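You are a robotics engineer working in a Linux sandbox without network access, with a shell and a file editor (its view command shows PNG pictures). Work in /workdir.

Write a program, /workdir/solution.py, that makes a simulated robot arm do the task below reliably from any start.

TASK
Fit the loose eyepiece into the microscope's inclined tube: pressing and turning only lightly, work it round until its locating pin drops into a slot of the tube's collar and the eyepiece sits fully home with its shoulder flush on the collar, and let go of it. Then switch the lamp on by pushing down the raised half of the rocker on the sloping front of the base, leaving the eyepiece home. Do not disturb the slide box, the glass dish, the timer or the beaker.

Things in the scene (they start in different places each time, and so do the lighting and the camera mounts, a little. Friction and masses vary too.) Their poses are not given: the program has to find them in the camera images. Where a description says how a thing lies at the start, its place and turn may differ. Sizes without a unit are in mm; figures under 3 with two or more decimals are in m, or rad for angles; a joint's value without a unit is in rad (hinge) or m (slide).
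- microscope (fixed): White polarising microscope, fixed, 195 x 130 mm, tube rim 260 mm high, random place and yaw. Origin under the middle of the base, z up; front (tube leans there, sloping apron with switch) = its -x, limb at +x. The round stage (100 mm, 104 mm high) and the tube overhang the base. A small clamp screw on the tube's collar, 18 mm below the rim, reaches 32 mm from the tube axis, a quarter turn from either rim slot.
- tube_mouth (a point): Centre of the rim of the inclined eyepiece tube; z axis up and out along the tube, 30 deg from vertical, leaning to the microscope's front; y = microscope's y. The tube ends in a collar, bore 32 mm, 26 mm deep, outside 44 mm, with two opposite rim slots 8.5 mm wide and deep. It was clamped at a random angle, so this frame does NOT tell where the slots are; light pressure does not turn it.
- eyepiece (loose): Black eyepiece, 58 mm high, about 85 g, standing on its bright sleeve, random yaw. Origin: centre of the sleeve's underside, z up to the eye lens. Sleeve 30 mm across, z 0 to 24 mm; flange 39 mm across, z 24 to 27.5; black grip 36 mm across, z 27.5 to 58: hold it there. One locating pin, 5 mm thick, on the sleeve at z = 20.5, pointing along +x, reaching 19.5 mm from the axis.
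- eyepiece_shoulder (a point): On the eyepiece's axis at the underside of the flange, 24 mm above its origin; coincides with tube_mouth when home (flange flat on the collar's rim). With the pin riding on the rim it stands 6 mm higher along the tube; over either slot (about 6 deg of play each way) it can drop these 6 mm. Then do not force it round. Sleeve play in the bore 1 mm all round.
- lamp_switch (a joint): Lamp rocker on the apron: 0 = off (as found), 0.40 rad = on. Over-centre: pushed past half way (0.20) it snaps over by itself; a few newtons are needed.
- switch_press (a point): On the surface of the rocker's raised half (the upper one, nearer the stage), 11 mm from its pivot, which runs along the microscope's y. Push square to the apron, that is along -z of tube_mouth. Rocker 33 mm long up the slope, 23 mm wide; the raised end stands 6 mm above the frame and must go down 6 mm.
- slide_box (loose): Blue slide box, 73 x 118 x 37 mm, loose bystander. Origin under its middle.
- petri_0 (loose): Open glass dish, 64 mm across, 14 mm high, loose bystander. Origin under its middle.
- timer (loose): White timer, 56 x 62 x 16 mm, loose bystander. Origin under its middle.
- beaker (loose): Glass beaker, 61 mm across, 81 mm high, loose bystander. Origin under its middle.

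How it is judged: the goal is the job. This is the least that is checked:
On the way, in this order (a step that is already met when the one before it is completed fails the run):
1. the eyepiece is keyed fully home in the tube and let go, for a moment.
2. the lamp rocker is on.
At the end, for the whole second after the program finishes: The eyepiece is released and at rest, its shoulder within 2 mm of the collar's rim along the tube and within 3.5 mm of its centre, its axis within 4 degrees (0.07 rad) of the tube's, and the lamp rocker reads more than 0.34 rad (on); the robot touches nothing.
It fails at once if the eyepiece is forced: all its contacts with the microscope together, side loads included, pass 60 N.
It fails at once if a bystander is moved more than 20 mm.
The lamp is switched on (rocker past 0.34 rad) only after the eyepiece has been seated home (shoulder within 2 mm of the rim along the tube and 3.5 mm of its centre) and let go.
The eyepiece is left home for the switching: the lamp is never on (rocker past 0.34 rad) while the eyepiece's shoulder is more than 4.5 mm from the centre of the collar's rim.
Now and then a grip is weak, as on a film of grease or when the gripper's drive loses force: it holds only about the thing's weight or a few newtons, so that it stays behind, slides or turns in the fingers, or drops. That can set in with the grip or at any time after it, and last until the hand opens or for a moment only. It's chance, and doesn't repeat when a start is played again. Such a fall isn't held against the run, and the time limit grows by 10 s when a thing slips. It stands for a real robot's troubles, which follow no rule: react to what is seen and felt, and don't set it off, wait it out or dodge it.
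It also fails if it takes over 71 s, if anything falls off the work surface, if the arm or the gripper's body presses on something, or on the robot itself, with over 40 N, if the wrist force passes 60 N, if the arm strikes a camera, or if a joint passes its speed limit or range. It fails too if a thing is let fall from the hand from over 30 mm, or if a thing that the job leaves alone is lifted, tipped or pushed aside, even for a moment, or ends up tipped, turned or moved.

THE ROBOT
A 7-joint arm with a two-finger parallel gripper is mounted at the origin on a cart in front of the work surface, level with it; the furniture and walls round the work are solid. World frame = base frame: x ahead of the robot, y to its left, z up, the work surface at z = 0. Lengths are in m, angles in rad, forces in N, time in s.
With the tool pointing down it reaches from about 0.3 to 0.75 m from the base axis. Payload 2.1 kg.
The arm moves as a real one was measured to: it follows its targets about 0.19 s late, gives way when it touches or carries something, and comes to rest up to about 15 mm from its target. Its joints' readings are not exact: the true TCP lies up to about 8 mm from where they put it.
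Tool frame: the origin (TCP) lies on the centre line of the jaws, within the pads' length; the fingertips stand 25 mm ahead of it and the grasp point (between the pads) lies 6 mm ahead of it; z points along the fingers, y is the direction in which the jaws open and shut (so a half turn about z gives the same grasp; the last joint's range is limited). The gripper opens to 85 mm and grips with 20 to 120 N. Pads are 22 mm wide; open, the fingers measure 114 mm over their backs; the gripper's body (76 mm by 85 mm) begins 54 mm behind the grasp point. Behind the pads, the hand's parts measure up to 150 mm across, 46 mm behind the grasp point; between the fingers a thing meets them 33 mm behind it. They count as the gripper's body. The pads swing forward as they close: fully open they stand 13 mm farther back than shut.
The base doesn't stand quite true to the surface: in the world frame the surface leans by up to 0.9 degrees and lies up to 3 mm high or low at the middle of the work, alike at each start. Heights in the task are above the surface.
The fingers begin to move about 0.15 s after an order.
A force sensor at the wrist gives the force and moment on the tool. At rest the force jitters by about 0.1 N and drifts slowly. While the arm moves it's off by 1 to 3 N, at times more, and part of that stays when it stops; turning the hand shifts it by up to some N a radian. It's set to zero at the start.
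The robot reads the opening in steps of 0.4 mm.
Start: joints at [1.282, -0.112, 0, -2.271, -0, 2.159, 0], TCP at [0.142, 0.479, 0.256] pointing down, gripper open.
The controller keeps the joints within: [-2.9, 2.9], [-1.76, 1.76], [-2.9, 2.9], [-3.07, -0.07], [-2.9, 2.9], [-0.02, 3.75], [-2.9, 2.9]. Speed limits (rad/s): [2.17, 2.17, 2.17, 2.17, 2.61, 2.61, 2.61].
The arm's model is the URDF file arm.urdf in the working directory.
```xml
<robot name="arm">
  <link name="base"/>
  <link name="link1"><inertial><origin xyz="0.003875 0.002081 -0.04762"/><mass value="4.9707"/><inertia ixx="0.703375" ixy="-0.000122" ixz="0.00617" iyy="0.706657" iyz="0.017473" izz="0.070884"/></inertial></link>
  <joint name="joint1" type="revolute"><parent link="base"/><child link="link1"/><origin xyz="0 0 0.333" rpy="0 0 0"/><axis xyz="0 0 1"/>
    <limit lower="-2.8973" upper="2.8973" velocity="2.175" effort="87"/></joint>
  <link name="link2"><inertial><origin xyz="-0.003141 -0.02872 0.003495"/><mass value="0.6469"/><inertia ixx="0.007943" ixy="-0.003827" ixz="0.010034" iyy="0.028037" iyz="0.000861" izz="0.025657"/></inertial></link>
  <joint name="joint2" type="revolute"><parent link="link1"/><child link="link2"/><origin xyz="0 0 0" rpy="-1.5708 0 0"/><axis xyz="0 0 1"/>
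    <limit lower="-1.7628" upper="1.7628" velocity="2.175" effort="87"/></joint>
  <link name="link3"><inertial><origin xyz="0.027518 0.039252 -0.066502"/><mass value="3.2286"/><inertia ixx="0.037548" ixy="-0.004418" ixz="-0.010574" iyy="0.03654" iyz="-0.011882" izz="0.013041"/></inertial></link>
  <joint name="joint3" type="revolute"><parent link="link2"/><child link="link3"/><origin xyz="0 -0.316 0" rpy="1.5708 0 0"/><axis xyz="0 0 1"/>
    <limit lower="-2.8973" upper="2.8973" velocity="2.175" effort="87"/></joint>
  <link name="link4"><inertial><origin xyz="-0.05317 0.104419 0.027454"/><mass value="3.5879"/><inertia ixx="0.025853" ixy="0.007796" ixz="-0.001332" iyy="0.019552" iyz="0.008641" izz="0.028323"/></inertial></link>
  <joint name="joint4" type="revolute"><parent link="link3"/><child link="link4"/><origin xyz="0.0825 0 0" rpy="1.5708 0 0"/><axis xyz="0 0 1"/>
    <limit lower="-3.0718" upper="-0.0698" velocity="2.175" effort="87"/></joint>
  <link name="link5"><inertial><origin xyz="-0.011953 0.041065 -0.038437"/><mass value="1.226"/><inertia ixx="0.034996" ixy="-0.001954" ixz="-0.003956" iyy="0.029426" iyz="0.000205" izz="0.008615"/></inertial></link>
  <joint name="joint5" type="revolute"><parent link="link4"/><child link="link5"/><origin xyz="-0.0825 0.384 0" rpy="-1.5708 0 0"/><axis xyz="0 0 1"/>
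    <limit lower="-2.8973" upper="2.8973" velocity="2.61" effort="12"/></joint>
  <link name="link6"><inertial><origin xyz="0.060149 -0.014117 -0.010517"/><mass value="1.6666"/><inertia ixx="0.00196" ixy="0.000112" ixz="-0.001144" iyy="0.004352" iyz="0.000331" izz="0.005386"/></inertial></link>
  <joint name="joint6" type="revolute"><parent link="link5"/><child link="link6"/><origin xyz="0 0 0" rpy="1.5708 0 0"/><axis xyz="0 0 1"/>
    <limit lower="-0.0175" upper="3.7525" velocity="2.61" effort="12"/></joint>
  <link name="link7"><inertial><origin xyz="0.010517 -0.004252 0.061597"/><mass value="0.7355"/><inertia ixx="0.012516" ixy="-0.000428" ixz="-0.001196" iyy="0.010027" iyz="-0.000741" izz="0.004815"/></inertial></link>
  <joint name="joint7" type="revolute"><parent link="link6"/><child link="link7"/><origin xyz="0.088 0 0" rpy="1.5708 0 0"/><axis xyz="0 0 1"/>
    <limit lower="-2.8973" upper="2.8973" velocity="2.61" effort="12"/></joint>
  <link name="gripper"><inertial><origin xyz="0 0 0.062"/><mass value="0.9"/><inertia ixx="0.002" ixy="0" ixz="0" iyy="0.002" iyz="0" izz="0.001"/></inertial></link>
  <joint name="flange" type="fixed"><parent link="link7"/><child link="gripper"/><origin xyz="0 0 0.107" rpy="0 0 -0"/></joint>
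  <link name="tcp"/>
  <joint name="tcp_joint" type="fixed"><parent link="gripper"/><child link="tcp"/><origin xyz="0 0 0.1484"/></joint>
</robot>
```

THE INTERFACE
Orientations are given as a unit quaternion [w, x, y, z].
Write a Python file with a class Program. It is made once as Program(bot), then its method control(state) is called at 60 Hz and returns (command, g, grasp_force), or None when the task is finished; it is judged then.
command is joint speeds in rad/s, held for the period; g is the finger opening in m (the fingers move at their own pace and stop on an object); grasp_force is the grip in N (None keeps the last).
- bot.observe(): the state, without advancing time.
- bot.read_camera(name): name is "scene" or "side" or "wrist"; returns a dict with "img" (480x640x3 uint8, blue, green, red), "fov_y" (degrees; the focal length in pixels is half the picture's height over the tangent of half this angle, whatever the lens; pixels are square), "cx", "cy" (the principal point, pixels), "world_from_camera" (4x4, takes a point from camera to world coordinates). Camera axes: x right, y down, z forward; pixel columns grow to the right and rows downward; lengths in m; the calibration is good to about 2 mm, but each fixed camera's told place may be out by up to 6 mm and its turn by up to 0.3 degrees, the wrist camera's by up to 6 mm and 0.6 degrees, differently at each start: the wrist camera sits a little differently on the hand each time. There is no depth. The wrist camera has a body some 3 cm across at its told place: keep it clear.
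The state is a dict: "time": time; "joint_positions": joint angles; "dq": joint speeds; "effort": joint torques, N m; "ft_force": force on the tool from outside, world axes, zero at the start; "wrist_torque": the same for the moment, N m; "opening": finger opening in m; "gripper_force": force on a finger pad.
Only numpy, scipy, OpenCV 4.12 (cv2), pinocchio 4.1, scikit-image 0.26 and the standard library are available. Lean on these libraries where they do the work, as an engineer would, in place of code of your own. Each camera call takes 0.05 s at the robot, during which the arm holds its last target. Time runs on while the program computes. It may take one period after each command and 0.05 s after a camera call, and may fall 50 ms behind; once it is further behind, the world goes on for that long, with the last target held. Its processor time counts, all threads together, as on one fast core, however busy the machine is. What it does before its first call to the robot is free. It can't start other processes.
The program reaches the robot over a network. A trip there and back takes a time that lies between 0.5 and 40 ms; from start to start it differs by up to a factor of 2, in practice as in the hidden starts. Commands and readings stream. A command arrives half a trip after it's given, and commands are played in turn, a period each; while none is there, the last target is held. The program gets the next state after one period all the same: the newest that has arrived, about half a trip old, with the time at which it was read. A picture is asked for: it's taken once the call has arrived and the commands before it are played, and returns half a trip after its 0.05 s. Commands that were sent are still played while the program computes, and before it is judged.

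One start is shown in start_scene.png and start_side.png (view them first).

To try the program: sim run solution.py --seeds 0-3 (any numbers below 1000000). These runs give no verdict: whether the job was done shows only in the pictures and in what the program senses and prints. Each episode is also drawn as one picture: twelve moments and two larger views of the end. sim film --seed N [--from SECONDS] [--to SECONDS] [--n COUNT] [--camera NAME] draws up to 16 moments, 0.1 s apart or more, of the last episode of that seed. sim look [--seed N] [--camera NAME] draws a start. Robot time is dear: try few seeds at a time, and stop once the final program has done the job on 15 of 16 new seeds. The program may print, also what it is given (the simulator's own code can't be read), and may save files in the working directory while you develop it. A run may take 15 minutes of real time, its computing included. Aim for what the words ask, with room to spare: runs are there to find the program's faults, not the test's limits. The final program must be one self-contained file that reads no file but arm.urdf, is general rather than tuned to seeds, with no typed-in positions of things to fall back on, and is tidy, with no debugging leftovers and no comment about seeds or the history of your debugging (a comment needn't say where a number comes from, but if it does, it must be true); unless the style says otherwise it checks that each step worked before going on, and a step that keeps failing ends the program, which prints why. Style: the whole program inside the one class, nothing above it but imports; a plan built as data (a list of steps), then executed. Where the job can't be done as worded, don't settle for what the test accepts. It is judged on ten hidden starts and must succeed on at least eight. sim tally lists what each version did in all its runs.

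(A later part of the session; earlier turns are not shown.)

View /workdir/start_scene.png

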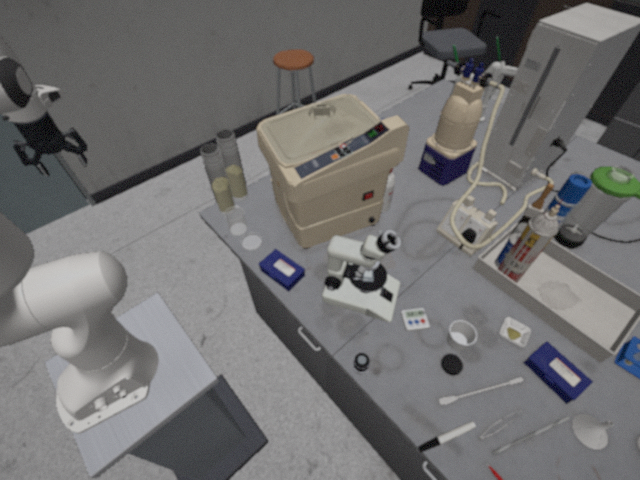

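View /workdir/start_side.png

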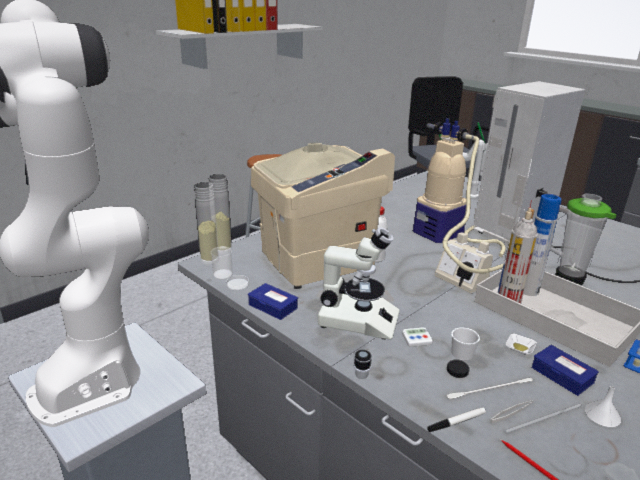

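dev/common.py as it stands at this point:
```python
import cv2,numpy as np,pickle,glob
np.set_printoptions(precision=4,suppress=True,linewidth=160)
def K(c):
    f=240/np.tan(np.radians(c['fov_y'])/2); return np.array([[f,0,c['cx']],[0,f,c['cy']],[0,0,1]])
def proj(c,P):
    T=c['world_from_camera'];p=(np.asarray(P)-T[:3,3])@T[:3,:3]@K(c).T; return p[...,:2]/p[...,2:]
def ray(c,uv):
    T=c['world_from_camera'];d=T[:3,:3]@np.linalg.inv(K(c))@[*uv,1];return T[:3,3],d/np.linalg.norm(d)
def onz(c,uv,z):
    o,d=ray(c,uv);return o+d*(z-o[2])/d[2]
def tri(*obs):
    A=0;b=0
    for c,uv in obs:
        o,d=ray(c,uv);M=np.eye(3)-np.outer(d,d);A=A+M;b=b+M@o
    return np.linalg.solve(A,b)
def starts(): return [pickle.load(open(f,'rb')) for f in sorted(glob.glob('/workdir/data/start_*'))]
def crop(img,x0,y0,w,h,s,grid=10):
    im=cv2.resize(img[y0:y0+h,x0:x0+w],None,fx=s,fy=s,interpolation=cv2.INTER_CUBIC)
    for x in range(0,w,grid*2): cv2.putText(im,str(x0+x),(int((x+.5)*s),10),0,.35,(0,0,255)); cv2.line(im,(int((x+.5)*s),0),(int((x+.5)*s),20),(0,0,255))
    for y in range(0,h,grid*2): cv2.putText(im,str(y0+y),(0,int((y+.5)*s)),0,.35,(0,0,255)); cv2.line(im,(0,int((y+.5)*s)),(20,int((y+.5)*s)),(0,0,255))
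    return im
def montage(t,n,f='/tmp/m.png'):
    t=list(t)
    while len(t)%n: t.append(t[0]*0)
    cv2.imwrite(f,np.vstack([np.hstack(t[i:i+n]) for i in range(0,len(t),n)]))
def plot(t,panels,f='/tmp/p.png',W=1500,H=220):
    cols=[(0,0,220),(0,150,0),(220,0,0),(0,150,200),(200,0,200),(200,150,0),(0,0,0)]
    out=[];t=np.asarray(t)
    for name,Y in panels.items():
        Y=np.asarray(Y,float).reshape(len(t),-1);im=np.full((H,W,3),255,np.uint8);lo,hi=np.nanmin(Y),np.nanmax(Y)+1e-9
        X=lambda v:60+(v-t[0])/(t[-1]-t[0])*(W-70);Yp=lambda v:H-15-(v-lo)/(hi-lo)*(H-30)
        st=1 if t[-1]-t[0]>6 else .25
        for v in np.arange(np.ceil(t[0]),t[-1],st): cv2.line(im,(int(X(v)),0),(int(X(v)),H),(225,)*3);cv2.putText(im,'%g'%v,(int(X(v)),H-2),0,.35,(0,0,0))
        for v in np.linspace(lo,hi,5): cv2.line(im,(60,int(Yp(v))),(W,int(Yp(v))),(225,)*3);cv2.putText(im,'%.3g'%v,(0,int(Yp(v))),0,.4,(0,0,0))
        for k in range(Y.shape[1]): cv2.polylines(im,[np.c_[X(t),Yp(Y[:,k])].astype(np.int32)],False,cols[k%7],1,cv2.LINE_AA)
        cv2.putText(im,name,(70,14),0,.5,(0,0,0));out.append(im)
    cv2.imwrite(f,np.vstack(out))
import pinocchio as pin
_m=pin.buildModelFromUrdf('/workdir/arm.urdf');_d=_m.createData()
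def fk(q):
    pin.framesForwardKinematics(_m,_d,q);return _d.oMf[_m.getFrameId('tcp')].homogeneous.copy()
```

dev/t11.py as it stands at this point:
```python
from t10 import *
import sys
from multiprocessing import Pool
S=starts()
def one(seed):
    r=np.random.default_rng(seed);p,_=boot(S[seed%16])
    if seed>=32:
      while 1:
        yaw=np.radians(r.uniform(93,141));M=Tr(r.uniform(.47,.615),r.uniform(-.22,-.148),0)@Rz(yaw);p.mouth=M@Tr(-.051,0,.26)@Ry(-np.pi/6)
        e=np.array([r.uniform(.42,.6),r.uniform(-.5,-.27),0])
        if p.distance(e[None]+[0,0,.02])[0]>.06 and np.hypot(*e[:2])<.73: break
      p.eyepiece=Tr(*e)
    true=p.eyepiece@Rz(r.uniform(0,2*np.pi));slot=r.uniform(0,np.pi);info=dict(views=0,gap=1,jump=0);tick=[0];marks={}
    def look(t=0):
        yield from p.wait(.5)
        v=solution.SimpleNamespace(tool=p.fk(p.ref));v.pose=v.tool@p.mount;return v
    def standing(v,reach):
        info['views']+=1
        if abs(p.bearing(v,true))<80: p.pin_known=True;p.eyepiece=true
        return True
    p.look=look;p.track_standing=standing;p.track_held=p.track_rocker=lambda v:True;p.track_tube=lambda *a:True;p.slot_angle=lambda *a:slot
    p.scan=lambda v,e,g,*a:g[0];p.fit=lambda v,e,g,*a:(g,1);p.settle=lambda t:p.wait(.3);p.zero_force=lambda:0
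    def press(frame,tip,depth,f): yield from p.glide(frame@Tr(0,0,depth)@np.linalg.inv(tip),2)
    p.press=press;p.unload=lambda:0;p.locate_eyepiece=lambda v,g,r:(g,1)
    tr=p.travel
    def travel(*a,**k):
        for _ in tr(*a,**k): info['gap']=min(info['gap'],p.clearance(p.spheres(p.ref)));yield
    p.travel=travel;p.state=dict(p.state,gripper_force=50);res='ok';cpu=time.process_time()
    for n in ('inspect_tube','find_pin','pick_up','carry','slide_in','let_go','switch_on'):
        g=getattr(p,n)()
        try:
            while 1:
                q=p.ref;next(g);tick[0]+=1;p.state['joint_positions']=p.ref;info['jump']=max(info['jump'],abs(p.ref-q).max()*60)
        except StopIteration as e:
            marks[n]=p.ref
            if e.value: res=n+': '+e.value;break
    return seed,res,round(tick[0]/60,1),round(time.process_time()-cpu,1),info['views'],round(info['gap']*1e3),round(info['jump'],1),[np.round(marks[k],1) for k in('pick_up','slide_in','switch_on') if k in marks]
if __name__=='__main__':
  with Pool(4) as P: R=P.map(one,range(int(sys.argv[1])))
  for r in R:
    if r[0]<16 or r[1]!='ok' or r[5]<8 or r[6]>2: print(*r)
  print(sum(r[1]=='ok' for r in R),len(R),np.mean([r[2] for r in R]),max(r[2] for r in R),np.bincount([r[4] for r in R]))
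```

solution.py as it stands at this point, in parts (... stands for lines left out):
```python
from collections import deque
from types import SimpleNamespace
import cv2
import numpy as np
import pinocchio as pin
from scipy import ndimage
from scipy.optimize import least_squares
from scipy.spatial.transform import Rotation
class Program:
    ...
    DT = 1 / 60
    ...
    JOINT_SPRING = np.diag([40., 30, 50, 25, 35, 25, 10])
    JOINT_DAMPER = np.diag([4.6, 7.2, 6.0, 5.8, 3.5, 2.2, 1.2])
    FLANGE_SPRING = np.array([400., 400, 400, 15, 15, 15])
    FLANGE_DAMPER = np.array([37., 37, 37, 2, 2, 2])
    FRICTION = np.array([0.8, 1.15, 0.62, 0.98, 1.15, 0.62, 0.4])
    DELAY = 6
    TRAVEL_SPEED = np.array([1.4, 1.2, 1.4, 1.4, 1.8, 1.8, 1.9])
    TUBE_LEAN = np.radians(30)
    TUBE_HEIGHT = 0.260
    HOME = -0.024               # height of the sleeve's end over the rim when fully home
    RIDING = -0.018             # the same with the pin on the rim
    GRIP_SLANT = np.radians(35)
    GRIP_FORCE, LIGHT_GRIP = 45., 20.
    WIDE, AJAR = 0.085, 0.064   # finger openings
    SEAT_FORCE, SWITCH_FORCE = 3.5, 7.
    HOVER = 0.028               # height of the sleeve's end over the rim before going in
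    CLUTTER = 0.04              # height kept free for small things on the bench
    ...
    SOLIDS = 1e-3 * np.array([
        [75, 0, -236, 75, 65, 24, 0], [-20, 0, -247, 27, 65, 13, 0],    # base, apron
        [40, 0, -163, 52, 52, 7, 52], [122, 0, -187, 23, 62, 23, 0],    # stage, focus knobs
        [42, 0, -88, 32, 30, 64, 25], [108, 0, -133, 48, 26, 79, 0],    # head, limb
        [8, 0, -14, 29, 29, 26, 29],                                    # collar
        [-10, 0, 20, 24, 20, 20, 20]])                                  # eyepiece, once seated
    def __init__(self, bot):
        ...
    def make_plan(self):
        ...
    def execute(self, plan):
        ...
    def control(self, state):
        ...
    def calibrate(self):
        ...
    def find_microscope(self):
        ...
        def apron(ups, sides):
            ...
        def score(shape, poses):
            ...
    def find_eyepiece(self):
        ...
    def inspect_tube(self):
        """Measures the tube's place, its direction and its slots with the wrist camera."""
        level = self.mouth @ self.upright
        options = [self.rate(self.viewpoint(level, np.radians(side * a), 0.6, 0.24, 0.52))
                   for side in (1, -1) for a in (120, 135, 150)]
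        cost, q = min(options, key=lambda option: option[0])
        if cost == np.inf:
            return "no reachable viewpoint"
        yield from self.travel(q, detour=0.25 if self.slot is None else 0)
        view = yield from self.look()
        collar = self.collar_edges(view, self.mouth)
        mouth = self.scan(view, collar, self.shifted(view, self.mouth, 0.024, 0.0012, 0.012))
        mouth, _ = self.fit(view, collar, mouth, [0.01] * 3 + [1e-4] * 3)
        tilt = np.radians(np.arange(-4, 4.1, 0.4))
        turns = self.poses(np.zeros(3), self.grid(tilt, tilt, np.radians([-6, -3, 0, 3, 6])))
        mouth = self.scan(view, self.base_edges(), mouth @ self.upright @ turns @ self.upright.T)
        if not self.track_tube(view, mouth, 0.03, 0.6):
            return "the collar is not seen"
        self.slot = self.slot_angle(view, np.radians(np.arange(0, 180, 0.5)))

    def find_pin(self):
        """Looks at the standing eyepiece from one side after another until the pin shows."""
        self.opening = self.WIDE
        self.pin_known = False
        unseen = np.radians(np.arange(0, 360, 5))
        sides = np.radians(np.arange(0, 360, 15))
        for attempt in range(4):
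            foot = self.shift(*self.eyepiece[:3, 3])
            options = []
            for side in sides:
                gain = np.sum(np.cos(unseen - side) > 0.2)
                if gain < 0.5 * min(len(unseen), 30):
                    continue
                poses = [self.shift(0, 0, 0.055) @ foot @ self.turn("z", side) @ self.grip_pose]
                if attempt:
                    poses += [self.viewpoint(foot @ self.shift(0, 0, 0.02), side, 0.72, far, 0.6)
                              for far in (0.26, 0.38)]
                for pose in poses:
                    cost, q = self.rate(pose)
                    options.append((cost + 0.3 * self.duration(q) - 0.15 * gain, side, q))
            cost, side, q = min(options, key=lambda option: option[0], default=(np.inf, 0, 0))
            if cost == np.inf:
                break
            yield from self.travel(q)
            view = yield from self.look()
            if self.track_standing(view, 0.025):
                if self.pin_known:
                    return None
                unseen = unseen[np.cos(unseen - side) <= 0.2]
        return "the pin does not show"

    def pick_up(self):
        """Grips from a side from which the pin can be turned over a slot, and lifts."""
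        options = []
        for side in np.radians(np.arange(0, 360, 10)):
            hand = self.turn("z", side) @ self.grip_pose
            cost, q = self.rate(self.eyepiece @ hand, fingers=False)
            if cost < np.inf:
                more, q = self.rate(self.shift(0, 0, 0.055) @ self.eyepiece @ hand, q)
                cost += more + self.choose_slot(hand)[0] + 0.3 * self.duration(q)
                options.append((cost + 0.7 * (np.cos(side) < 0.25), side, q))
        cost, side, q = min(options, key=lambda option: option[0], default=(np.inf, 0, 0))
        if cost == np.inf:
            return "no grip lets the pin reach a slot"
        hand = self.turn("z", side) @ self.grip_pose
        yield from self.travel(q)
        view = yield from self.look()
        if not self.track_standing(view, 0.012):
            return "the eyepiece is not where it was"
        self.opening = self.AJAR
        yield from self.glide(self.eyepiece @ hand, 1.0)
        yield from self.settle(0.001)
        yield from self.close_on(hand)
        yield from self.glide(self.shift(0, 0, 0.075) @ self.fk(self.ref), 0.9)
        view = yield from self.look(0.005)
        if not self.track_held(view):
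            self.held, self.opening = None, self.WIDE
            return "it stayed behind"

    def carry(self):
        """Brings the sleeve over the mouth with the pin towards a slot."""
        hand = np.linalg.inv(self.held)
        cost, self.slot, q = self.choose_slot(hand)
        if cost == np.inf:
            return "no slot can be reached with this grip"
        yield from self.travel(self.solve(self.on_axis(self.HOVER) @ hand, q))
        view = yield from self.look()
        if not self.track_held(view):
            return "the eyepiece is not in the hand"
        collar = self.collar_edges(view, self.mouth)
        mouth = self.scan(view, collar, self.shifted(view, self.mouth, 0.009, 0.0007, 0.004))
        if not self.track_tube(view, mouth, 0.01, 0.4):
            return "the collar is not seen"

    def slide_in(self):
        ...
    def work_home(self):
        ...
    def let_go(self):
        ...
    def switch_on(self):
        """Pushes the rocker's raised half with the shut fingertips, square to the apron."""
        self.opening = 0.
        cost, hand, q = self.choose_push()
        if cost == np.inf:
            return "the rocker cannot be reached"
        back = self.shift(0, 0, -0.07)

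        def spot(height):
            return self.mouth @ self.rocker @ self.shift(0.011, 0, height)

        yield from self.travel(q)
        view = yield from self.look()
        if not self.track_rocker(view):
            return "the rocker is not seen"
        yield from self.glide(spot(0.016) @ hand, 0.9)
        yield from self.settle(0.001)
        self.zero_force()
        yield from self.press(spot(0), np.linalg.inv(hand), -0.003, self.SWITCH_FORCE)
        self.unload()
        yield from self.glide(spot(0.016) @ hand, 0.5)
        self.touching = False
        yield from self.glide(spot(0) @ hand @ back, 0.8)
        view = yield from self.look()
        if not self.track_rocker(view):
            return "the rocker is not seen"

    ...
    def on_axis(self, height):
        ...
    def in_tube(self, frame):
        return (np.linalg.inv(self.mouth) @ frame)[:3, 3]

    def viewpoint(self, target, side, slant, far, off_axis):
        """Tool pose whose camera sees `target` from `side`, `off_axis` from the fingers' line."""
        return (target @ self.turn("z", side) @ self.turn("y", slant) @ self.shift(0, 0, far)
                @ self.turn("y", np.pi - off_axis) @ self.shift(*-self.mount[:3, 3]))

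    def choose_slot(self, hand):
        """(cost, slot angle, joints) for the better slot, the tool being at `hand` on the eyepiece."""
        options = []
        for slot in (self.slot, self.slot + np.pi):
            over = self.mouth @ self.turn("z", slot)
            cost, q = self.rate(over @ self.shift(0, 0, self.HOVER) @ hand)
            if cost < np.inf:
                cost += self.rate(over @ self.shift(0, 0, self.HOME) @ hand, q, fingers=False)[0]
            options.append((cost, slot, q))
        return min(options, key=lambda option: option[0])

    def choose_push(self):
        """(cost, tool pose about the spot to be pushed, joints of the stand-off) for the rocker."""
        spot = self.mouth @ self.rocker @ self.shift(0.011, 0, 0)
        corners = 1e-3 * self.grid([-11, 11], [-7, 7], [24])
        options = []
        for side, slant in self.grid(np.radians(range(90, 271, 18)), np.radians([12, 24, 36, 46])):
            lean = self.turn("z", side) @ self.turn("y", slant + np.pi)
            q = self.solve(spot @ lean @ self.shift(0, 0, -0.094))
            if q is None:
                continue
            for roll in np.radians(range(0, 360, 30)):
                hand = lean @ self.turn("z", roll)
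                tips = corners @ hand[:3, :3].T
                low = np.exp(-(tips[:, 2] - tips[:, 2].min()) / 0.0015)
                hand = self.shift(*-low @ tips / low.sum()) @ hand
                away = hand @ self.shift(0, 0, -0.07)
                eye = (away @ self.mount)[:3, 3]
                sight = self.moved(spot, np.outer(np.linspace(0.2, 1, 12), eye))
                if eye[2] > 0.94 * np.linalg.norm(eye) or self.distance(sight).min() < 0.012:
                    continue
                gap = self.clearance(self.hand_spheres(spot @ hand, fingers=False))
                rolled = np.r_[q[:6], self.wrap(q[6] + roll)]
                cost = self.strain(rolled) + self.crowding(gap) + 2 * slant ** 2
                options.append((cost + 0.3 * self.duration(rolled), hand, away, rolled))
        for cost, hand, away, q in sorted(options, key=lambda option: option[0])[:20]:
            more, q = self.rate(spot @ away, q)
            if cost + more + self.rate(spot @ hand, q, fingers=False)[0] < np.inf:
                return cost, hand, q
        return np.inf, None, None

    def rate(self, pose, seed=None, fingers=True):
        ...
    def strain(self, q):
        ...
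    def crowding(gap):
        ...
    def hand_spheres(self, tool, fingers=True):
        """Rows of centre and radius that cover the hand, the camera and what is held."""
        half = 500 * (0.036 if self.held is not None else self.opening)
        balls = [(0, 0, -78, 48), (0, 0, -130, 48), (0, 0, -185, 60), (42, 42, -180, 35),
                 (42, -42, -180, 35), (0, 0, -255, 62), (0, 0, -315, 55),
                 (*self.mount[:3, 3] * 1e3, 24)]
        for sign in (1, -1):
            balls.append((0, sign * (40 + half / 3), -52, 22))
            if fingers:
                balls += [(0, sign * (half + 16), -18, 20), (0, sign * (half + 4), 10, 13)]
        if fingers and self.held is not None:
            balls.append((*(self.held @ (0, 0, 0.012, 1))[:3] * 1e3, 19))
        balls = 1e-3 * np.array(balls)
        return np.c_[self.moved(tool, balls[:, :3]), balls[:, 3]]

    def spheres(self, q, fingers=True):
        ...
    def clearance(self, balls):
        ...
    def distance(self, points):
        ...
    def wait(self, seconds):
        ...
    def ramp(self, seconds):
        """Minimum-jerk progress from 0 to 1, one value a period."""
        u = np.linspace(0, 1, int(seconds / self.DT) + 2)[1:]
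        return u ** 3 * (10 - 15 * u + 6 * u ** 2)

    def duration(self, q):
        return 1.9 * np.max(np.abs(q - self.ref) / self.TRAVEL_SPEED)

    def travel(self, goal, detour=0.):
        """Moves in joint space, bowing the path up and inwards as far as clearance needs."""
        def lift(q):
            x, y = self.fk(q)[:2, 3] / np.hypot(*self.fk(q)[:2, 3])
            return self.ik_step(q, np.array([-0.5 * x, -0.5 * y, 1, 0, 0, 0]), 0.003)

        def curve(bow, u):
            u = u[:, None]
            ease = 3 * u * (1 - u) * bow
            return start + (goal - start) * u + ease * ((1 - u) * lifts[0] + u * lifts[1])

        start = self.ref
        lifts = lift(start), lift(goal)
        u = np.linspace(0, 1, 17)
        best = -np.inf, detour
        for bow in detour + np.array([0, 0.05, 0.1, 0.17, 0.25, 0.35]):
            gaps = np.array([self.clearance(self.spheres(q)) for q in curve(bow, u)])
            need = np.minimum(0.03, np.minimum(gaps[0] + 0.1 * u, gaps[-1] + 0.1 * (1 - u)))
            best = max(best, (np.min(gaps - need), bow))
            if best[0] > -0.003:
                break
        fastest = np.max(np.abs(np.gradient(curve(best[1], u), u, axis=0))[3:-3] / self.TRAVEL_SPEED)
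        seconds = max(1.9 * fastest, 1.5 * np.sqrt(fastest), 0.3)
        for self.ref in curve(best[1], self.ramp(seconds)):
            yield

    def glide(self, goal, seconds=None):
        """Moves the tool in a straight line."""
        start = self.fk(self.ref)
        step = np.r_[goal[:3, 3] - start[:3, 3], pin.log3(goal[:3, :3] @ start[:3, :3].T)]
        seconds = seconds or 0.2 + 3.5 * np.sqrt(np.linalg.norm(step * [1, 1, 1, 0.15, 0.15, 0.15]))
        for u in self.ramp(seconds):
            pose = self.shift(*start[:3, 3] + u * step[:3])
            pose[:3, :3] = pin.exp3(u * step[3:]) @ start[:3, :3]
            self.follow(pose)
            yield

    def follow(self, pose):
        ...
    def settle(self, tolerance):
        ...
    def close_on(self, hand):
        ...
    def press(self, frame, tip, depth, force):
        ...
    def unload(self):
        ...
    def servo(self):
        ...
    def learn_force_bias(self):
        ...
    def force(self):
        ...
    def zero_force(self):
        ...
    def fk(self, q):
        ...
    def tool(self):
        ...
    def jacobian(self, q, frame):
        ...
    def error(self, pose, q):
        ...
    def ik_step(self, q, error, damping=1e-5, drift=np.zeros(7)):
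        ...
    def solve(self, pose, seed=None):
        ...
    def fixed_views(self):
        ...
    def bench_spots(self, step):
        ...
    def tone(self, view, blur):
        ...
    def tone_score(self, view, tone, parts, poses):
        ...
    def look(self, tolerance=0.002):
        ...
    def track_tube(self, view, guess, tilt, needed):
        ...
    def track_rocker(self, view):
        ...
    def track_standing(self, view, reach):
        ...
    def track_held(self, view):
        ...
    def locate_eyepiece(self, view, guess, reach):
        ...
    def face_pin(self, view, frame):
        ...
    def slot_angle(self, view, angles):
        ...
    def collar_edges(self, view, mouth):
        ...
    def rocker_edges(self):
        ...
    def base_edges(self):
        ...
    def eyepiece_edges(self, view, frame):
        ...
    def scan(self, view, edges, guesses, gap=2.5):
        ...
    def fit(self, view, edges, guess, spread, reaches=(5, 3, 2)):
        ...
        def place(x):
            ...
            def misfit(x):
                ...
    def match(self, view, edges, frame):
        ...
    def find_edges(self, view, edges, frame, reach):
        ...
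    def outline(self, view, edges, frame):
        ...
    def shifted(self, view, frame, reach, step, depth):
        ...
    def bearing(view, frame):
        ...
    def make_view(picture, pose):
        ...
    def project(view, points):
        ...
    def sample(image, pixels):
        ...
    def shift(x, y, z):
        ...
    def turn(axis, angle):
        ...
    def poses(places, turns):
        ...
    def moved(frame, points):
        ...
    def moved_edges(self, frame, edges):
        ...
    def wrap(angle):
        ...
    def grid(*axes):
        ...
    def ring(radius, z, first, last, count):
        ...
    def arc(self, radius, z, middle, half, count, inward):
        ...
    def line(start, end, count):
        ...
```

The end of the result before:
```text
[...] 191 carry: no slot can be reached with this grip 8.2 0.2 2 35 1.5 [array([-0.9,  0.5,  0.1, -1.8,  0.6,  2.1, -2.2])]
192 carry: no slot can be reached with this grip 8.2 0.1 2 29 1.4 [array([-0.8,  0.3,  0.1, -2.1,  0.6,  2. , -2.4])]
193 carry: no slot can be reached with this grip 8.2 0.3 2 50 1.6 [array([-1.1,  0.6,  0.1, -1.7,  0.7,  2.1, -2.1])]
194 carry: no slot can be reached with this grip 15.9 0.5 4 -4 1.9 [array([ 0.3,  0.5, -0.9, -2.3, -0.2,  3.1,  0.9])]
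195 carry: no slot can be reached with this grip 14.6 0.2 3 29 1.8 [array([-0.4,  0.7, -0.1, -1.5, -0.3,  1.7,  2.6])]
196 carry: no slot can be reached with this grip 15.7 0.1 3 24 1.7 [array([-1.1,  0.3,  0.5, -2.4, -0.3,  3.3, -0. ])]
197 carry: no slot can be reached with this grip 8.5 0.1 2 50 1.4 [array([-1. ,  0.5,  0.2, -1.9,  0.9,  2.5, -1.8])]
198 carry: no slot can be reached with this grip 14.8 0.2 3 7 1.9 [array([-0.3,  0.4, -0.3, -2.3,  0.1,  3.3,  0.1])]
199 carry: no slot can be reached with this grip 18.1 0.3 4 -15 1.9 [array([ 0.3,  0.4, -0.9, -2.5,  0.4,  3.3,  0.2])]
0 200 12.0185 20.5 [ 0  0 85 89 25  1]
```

```bash
cd /workdir/dev; python3 -c "
from common import *
x=starts()[1];a=x['scene']
# top-down rectified scene view on the bench plane
xs,ys=np.arange(1.15,.25,-.001),np.arange(.5,-.85,-.001)
P=np.stack([*np.meshgrid(xs,ys,indexing='ij'),np.zeros((len(xs),len(ys)))],-1)
im=cv2.remap(a['img'],proj(a,P).astype(np.float32),None,cv2.INTER_CUBIC)
for v in np.arange(.3,1.15,.1): r=int((1.15-v)*1e3);cv2.line(im,(0,r),(1400,r),(0,0,255),1);cv2.putText(im,'%.1f'%v,(0,r),0,.5,(0,0,255))
for v in np.arange(-.8,.5,.1): r=int((.5-v)*1e3);cv2.line(im,(r,0),(r,1400),(0,0,255),1);cv2.putText(im,'%.1f'%v,(r,12),0,.5,(0,0,255))
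cv2.imwrite('/tmp/m.png',im)"
```

View /tmp/m.png

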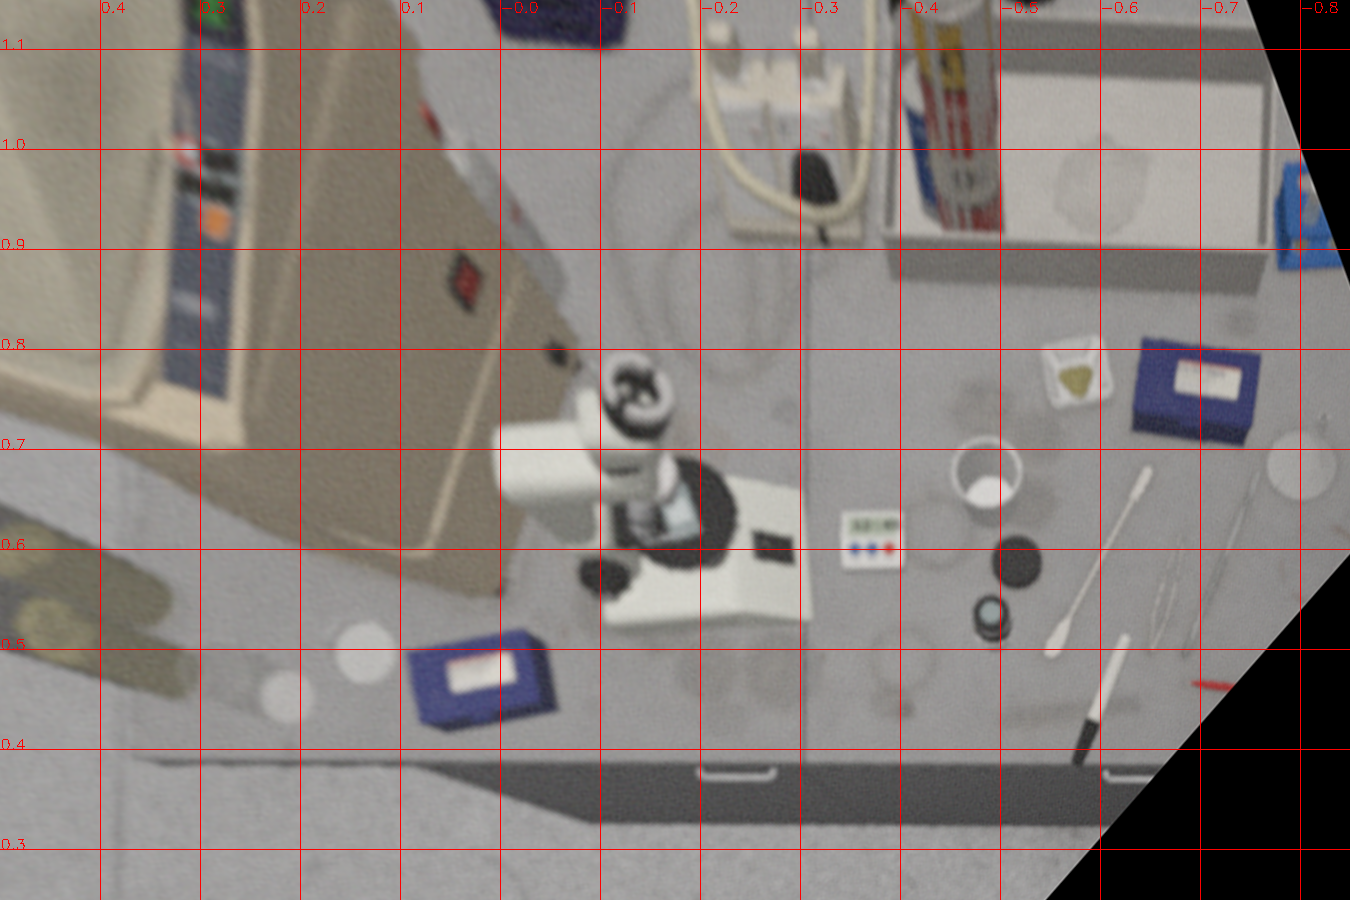

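```bash
cd /workdir; python3 - <<'E'
s=open('solution.py').read()
a=s.index('    def travel(self');b=s.index('    def glide(')
s=s[:a]+'''    def route(self, goal, bow=0.):
        """Joints, one set a period, along a clear curve to `goal`, or None if there is none.

        The straight line in joint space is bowed at each end, by at least `bow`, so that the
        hand sets off upwards, inwards or sideways.
        """
        def nudges(q):
            x, y = self.fk(q)[:2, 3] / np.hypot(*self.fk(q)[:2, 3])
            ways = [(0, 0, 1), (-x, -y, 0), (-y, x, 0)]
            return np.array([self.ik_step(q, np.r_[way, 0, 0, 0], 0.003) for way in ways])

        def curve(ends, u):
            u = u[:, None]
            return start + (goal - start) * u + 3 * u * (1 - u) * ((1 - u) * ends[0] + u * ends[1])

        start = self.ref
        bases = np.array([nudges(start), nudges(goal)])
        sizes = bow + np.array([0, 0.05, 0.1, 0.17, 0.25, 0.35])
        bows = [np.outer([size, size], [1, 0.5, 0]) for size in sizes]
        spread = np.random.default_rng(0).uniform([0, -0.6, -1], [1, 1, 1], (60, 2, 3))
        bows += list(spread * np.linspace(0.2, 0.7, 60)[:, None, None] + (bow, 0, 0))
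        u = np.linspace(0, 1, 21)
        first, last = (self.clearance(self.spheres(q)) for q in (start, goal))
        needs = np.minimum(0.027, np.minimum(first + 0.1 * u, last + 0.1 * (1 - u)) - 0.004)
        for amounts in bows:
            ends = np.einsum("ew,ewj->ej", amounts, bases)
            path = curve(ends, u)
            inside = (path > self.model.lowerPositionLimit + 0.05) & (path < self.model.upperPositionLimit - 0.05)
            if inside.all() and all(self.clearance(self.spheres(q)) > need for q, need in zip(path, needs)):
                pace = np.abs(np.gradient(path, u, axis=0)) / self.TRAVEL_SPEED
                longest = np.max(pace * np.sqrt(4 * u * (1 - u))[:, None])
                return curve(ends, self.ramp(max(1.9 * longest, 1.5 * np.sqrt(longest), 0.3)))
        return None

    def go_to_best(self, options, bow=0.):
        """Travels to the cheapest of (cost, joints, ...) options that has a route; returns it."""
        for option in sorted(options, key=lambda option: option[0])[:8]:
            path = self.route(option[1], bow) if option[0] < np.inf else None
            if path is not None:
                for self.ref in path:
                    yield
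                return option
        return None

'''+s[b:]
s=s.replace('''        cost, q = min(options, key=lambda option: option[0])
        if cost == np.inf:
            return "no reachable viewpoint"
        yield from self.travel(q, detour=0.25 if self.slot is None else 0)
''','''        if not (yield from self.go_to_best(options, bow=0.2)):
            return "no viewpoint can be reached"
''')
s=s.replace('''- 0.15 * gain, side, q))
            cost, side, q = min(options, key=lambda option: option[0], default=(np.inf, 0, 0))
            if cost == np.inf:
                break
            yield from self.travel(q)
''','''- 0.15 * gain, q, side))
            chosen = yield from self.go_to_best(options)
            if not chosen:
                break
''').replace("np.cos(unseen - side) <= 0.2","np.cos(unseen - chosen[2]) <= 0.2").replace("(0.26, 0.38)","(0.25, 0.32)")
s=s.replace("if gain < 0.5 * min(len(unseen), 30):","if gain == 0:")
s=s.replace('''(np.cos(side) < 0.25), side, q))
        cost, side, q = min(options, key=lambda option: option[0], default=(np.inf, 0, 0))
        if cost == np.inf:
            return "no grip lets the pin reach a slot"
        hand = self.turn("z", side) @ self.grip_pose
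        yield from self.travel(q)
''','''(np.cos(side) < 0.25), q, hand))
        chosen = yield from self.go_to_best(options)
        if not chosen:
            return "no grip lets the pin reach a slot"
        hand = chosen[2]
''').replace("self.choose_slot(hand)[0] +","min(self.slot_options(hand))[0] +")
s=s.replace('''        hand = np.linalg.inv(self.held)
        cost, self.slot, q = self.choose_slot(hand)
        if cost == np.inf:
            return "no slot can be reached with this grip"
        yield from self.travel(self.solve(self.on_axis(self.HOVER) @ hand, q))
''','''        chosen = yield from self.go_to_best(self.slot_options(np.linalg.inv(self.held)))
        if not chosen:
            return "no slot can be reached with this grip"
        self.slot = chosen[2]
''')
s=s.replace("min(self.slot_options(hand))[0]","min(option[0] for option in self.slot_options(hand))")
s=s.replace('''    def choose_slot(self, hand):
        """(cost, slot angle, joints) for the better slot, the tool being at `hand` on the eyepiece."""''','''    def slot_options(self, hand):
        """(cost, joints over the mouth, slot angle) for each slot, with the tool at `hand`."""''')
s=s.replace('''            options.append((cost, slot, q))
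        return min(options, key=lambda option: option[0])''','''            options.append((cost, q, slot))
        return options''')
s=s.replace('''        cost, hand, q = self.choose_push()
        if cost == np.inf:
            return "the rocker cannot be reached"
''','''        chosen = yield from self.go_to_best(self.push_options())
        if not chosen:
            return "the rocker cannot be reached"
        hand = chosen[2]
''').replace('''        yield from self.travel(q)
        view = yield from self.look()
        if not self.track_rocker''','''        view = yield from self.look()
        if not self.track_rocker''')
s=s.replace('''    def choose_push(self):
        """(cost, tool pose about the spot to be pushed, joints of the stand-off) for the rocker."""''','''    def push_options(self):
        """(cost, joints of the stand-off, tool pose about the spot pushed) for the rocker."""''')
s=s.replace('''        for cost, hand, away, q in sorted(options, key=lambda option: option[0])[:20]:
            more, q = self.rate(spot @ away, q)
            if cost + more + self.rate(spot @ hand, q, fingers=False)[0] < np.inf:
                return cost, hand, q
        return np.inf, None, None
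''','''        checked = []
        for cost, hand, away, q in sorted(options, key=lambda option: option[0])[:20]:
            more, q = self.rate(spot @ away, q)
            checked.append((cost + 0.3 * (more + self.rate(spot @ hand, q, fingers=False)[0]), q, hand))
        return checked
''')
s=s.replace("(0, 0, 0.012, 1))[:3] * 1e3, 19)","(0, 0, 0.018, 1))[:3] * 1e3, 19)")
open('solution.py','w').write(s)
s=open('dev/t11.py').read()
s=s.replace("tr=p.travel","tr=p.go_to_best").replace("p.travel=travel","p.go_to_best=travel").replace("""        for _ in tr(*a,**k): info['gap']=min(info['gap'],p.clearance(p.spheres(p.ref)));yield
""","""        g=tr(*a,**k)
        try:
            while 1: next(g);info['gap']=min(info['gap'],p.clearance(p.spheres(p.ref)));yield
        except StopIteration as e: return e.value
""").replace("r[5]<8 or r[6]>2: print","r[5]<4 or r[6]>2.1 or r[2]>37: print")
open('dev/t11.py','w').write(s)
E
cd dev; OPENBLAS_NUM_THREADS=1 python3 t11.py 200 | tail -60
```

```text
0 ok 22.7 0.3 2 8 1.9 [array([-0.8,  0.3,  0.1, -2.1,  0.7,  2.1, -2.3]), array([-0.5,  0.3,  0.1, -1.7,  0.5,  1.9, -0.9]), array([-0.6,  1. ,  0.1, -1. ,  0.4,  1.6, -0.3])]
1 ok 23.2 0.3 2 9 1.9 [array([-1. ,  0.6,  0.2, -1.8,  0.8,  2.5, -1.7]), array([-0.4,  0.3,  0. , -1.7, -0.1,  2. ,  1.1]), array([-0.9,  0.8,  0.1, -1.5,  0.7,  1.8,  0.4])]
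2 ok 27.7 0.3 3 5 1.9 [array([-0.2,  0.3, -0.3, -2.5,  0.3,  3.4, -0.1]), array([-0.8,  0.5,  0.1, -1.6,  0.7,  1.6, -1.4]), array([-0.8,  0.8,  0.1, -1.4,  0.5,  1.8, -0.3])]
3 ok 28.3 0.3 3 9 1.9 [array([-0.5,  0.5, -0.1, -1.8, -0.5,  1.9,  2.3]), array([-0.5,  0.1,  0. , -2. ,  0.4,  2.3, -0.1]), array([-0.8,  0.8,  0.1, -1.5,  0.6,  1.9,  0.1])]
4 ok 35.1 0.5 4 9 1.9 [array([-0.9,  0.6,  0.1, -1.7,  0.4,  1.8, -2.5]), array([-0.5,  0.1,  0. , -2. ,  0.1,  2.3,  0.5]), array([-0.9,  0.8,  0.1, -1.4,  0.6,  1.7,  0.3])]
5 ok 23.9 0.4 2 6 1.9 [array([-1. ,  0.4,  0.1, -2.1,  0.7,  2.2, -2.2]), array([-0.6,  0.2,  0.1, -1.9,  0.8,  2.2, -0.8]), array([-0.8,  0.9,  0.1, -1.3,  0.7,  1.7, -2.2])]
6 ok 23.4 0.4 2 5 1.6 [array([-0.8,  0.6,  0.2, -1.8,  0.7,  2.3, -1.8]), array([-0.8,  0.1,  0. , -2. ,  0.8,  1.9, -1.2]), array([-0.9,  0.8,  0.1, -1.5,  0.5,  1.6,  0.2])]
7 ok 23.8 0.4 2 9 1.9 [array([-0.9,  0.5,  0.1, -1.9,  0.7,  2.1, -2.2]), array([-0.3,  0.3,  0. , -1.7, -0.1,  1.9,  1.2]), array([-0.8,  0.8,  0.1, -1.4,  0.6,  1.7,  0.4])]
8 ok 27.5 0.6 3 9 1.9 [array([-0.2,  0.5, -0.4, -2.1, -0.1,  3.2,  0.4]), array([-0.3,  0.2,  0. , -1.8,  0. ,  2.1,  0.4]), array([-0.7,  0.8,  0.1, -1.3,  0.5,  1.7, -0.3])]
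9 ok 23.5 0.4 2 9 1.9 [array([-1. ,  0.7,  0.1, -1.5,  0.4,  1.7, -2.5]), array([-0.4,  0.4,  0. , -1.6, -0. ,  2. ,  0.5]), array([-0.8,  1. ,  0.1, -1.2,  0.6,  1.7,  0.2])]
10 ok 29.3 0.6 3 9 1.9 [array([-0.5,  0.5, -0.1, -2.2,  0. ,  3.2,  0. ]), array([-0.4,  0.3,  0. , -1.8,  0. ,  2.2,  0.7]), array([-0.8,  0.8,  0.1, -1.4,  0.7,  1.9,  0.2])]
11 ok 29.4 0.5 3 9 1.9 [array([-0.8,  0.4,  0.1, -2.3, -0. ,  3.3, -0. ]), array([-0.4,  0.1,  0. , -2. , -0. ,  2.2,  0.9]), array([-0.9,  0.7,  0.1, -1.6,  0.7,  1.8,  0.3])]
12 ok 29.3 0.6 3 4 1.9 [array([-0.6,  0.7, -0.1, -1.6, -0.5,  1.9,  2.2]), array([-0.8,  0.3,  0.1, -1.8,  0.9,  1.7, -1.5]), array([-0.9,  0.8,  0.1, -1.4,  0.6,  1.7, -2.3])]
13 ok 29.6 0.4 4 9 1.9 [array([-0.5,  0.7, -0.1, -1.5, -0.4,  1.8,  2.4]), array([-0.5,  0.1,  0.1, -2. ,  0.4,  2.4, -0.1]), array([-0.8,  0.8,  0.1, -1.5,  0.7,  1.9,  0.1])]
14 ok 31.8 0.4 4 4 1.9 [array([-0.6,  0.8, -0.1, -1.3, -0.4,  1.6,  2.4]), array([-0.8,  0.5,  0.1, -1.6,  0.9,  1.6, -1.7]), array([-0.8,  0.7,  0.1, -1.6,  0.7,  1.8, -2.2])]
15 ok 25.8 0.3 2 9 1.9 [array([-0.9,  0.8,  0.1, -1.3,  0.4,  1.7, -2.4]), array([-0.3,  0.5, -0. , -1.4, -0.2,  1.8,  0.9]), array([-0.8,  1. ,  0.2, -1.2,  0.7,  1.7, -2.6])]
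200 200 26.865499999999997 35.5 [ 0  0 84 88 25  3]
```

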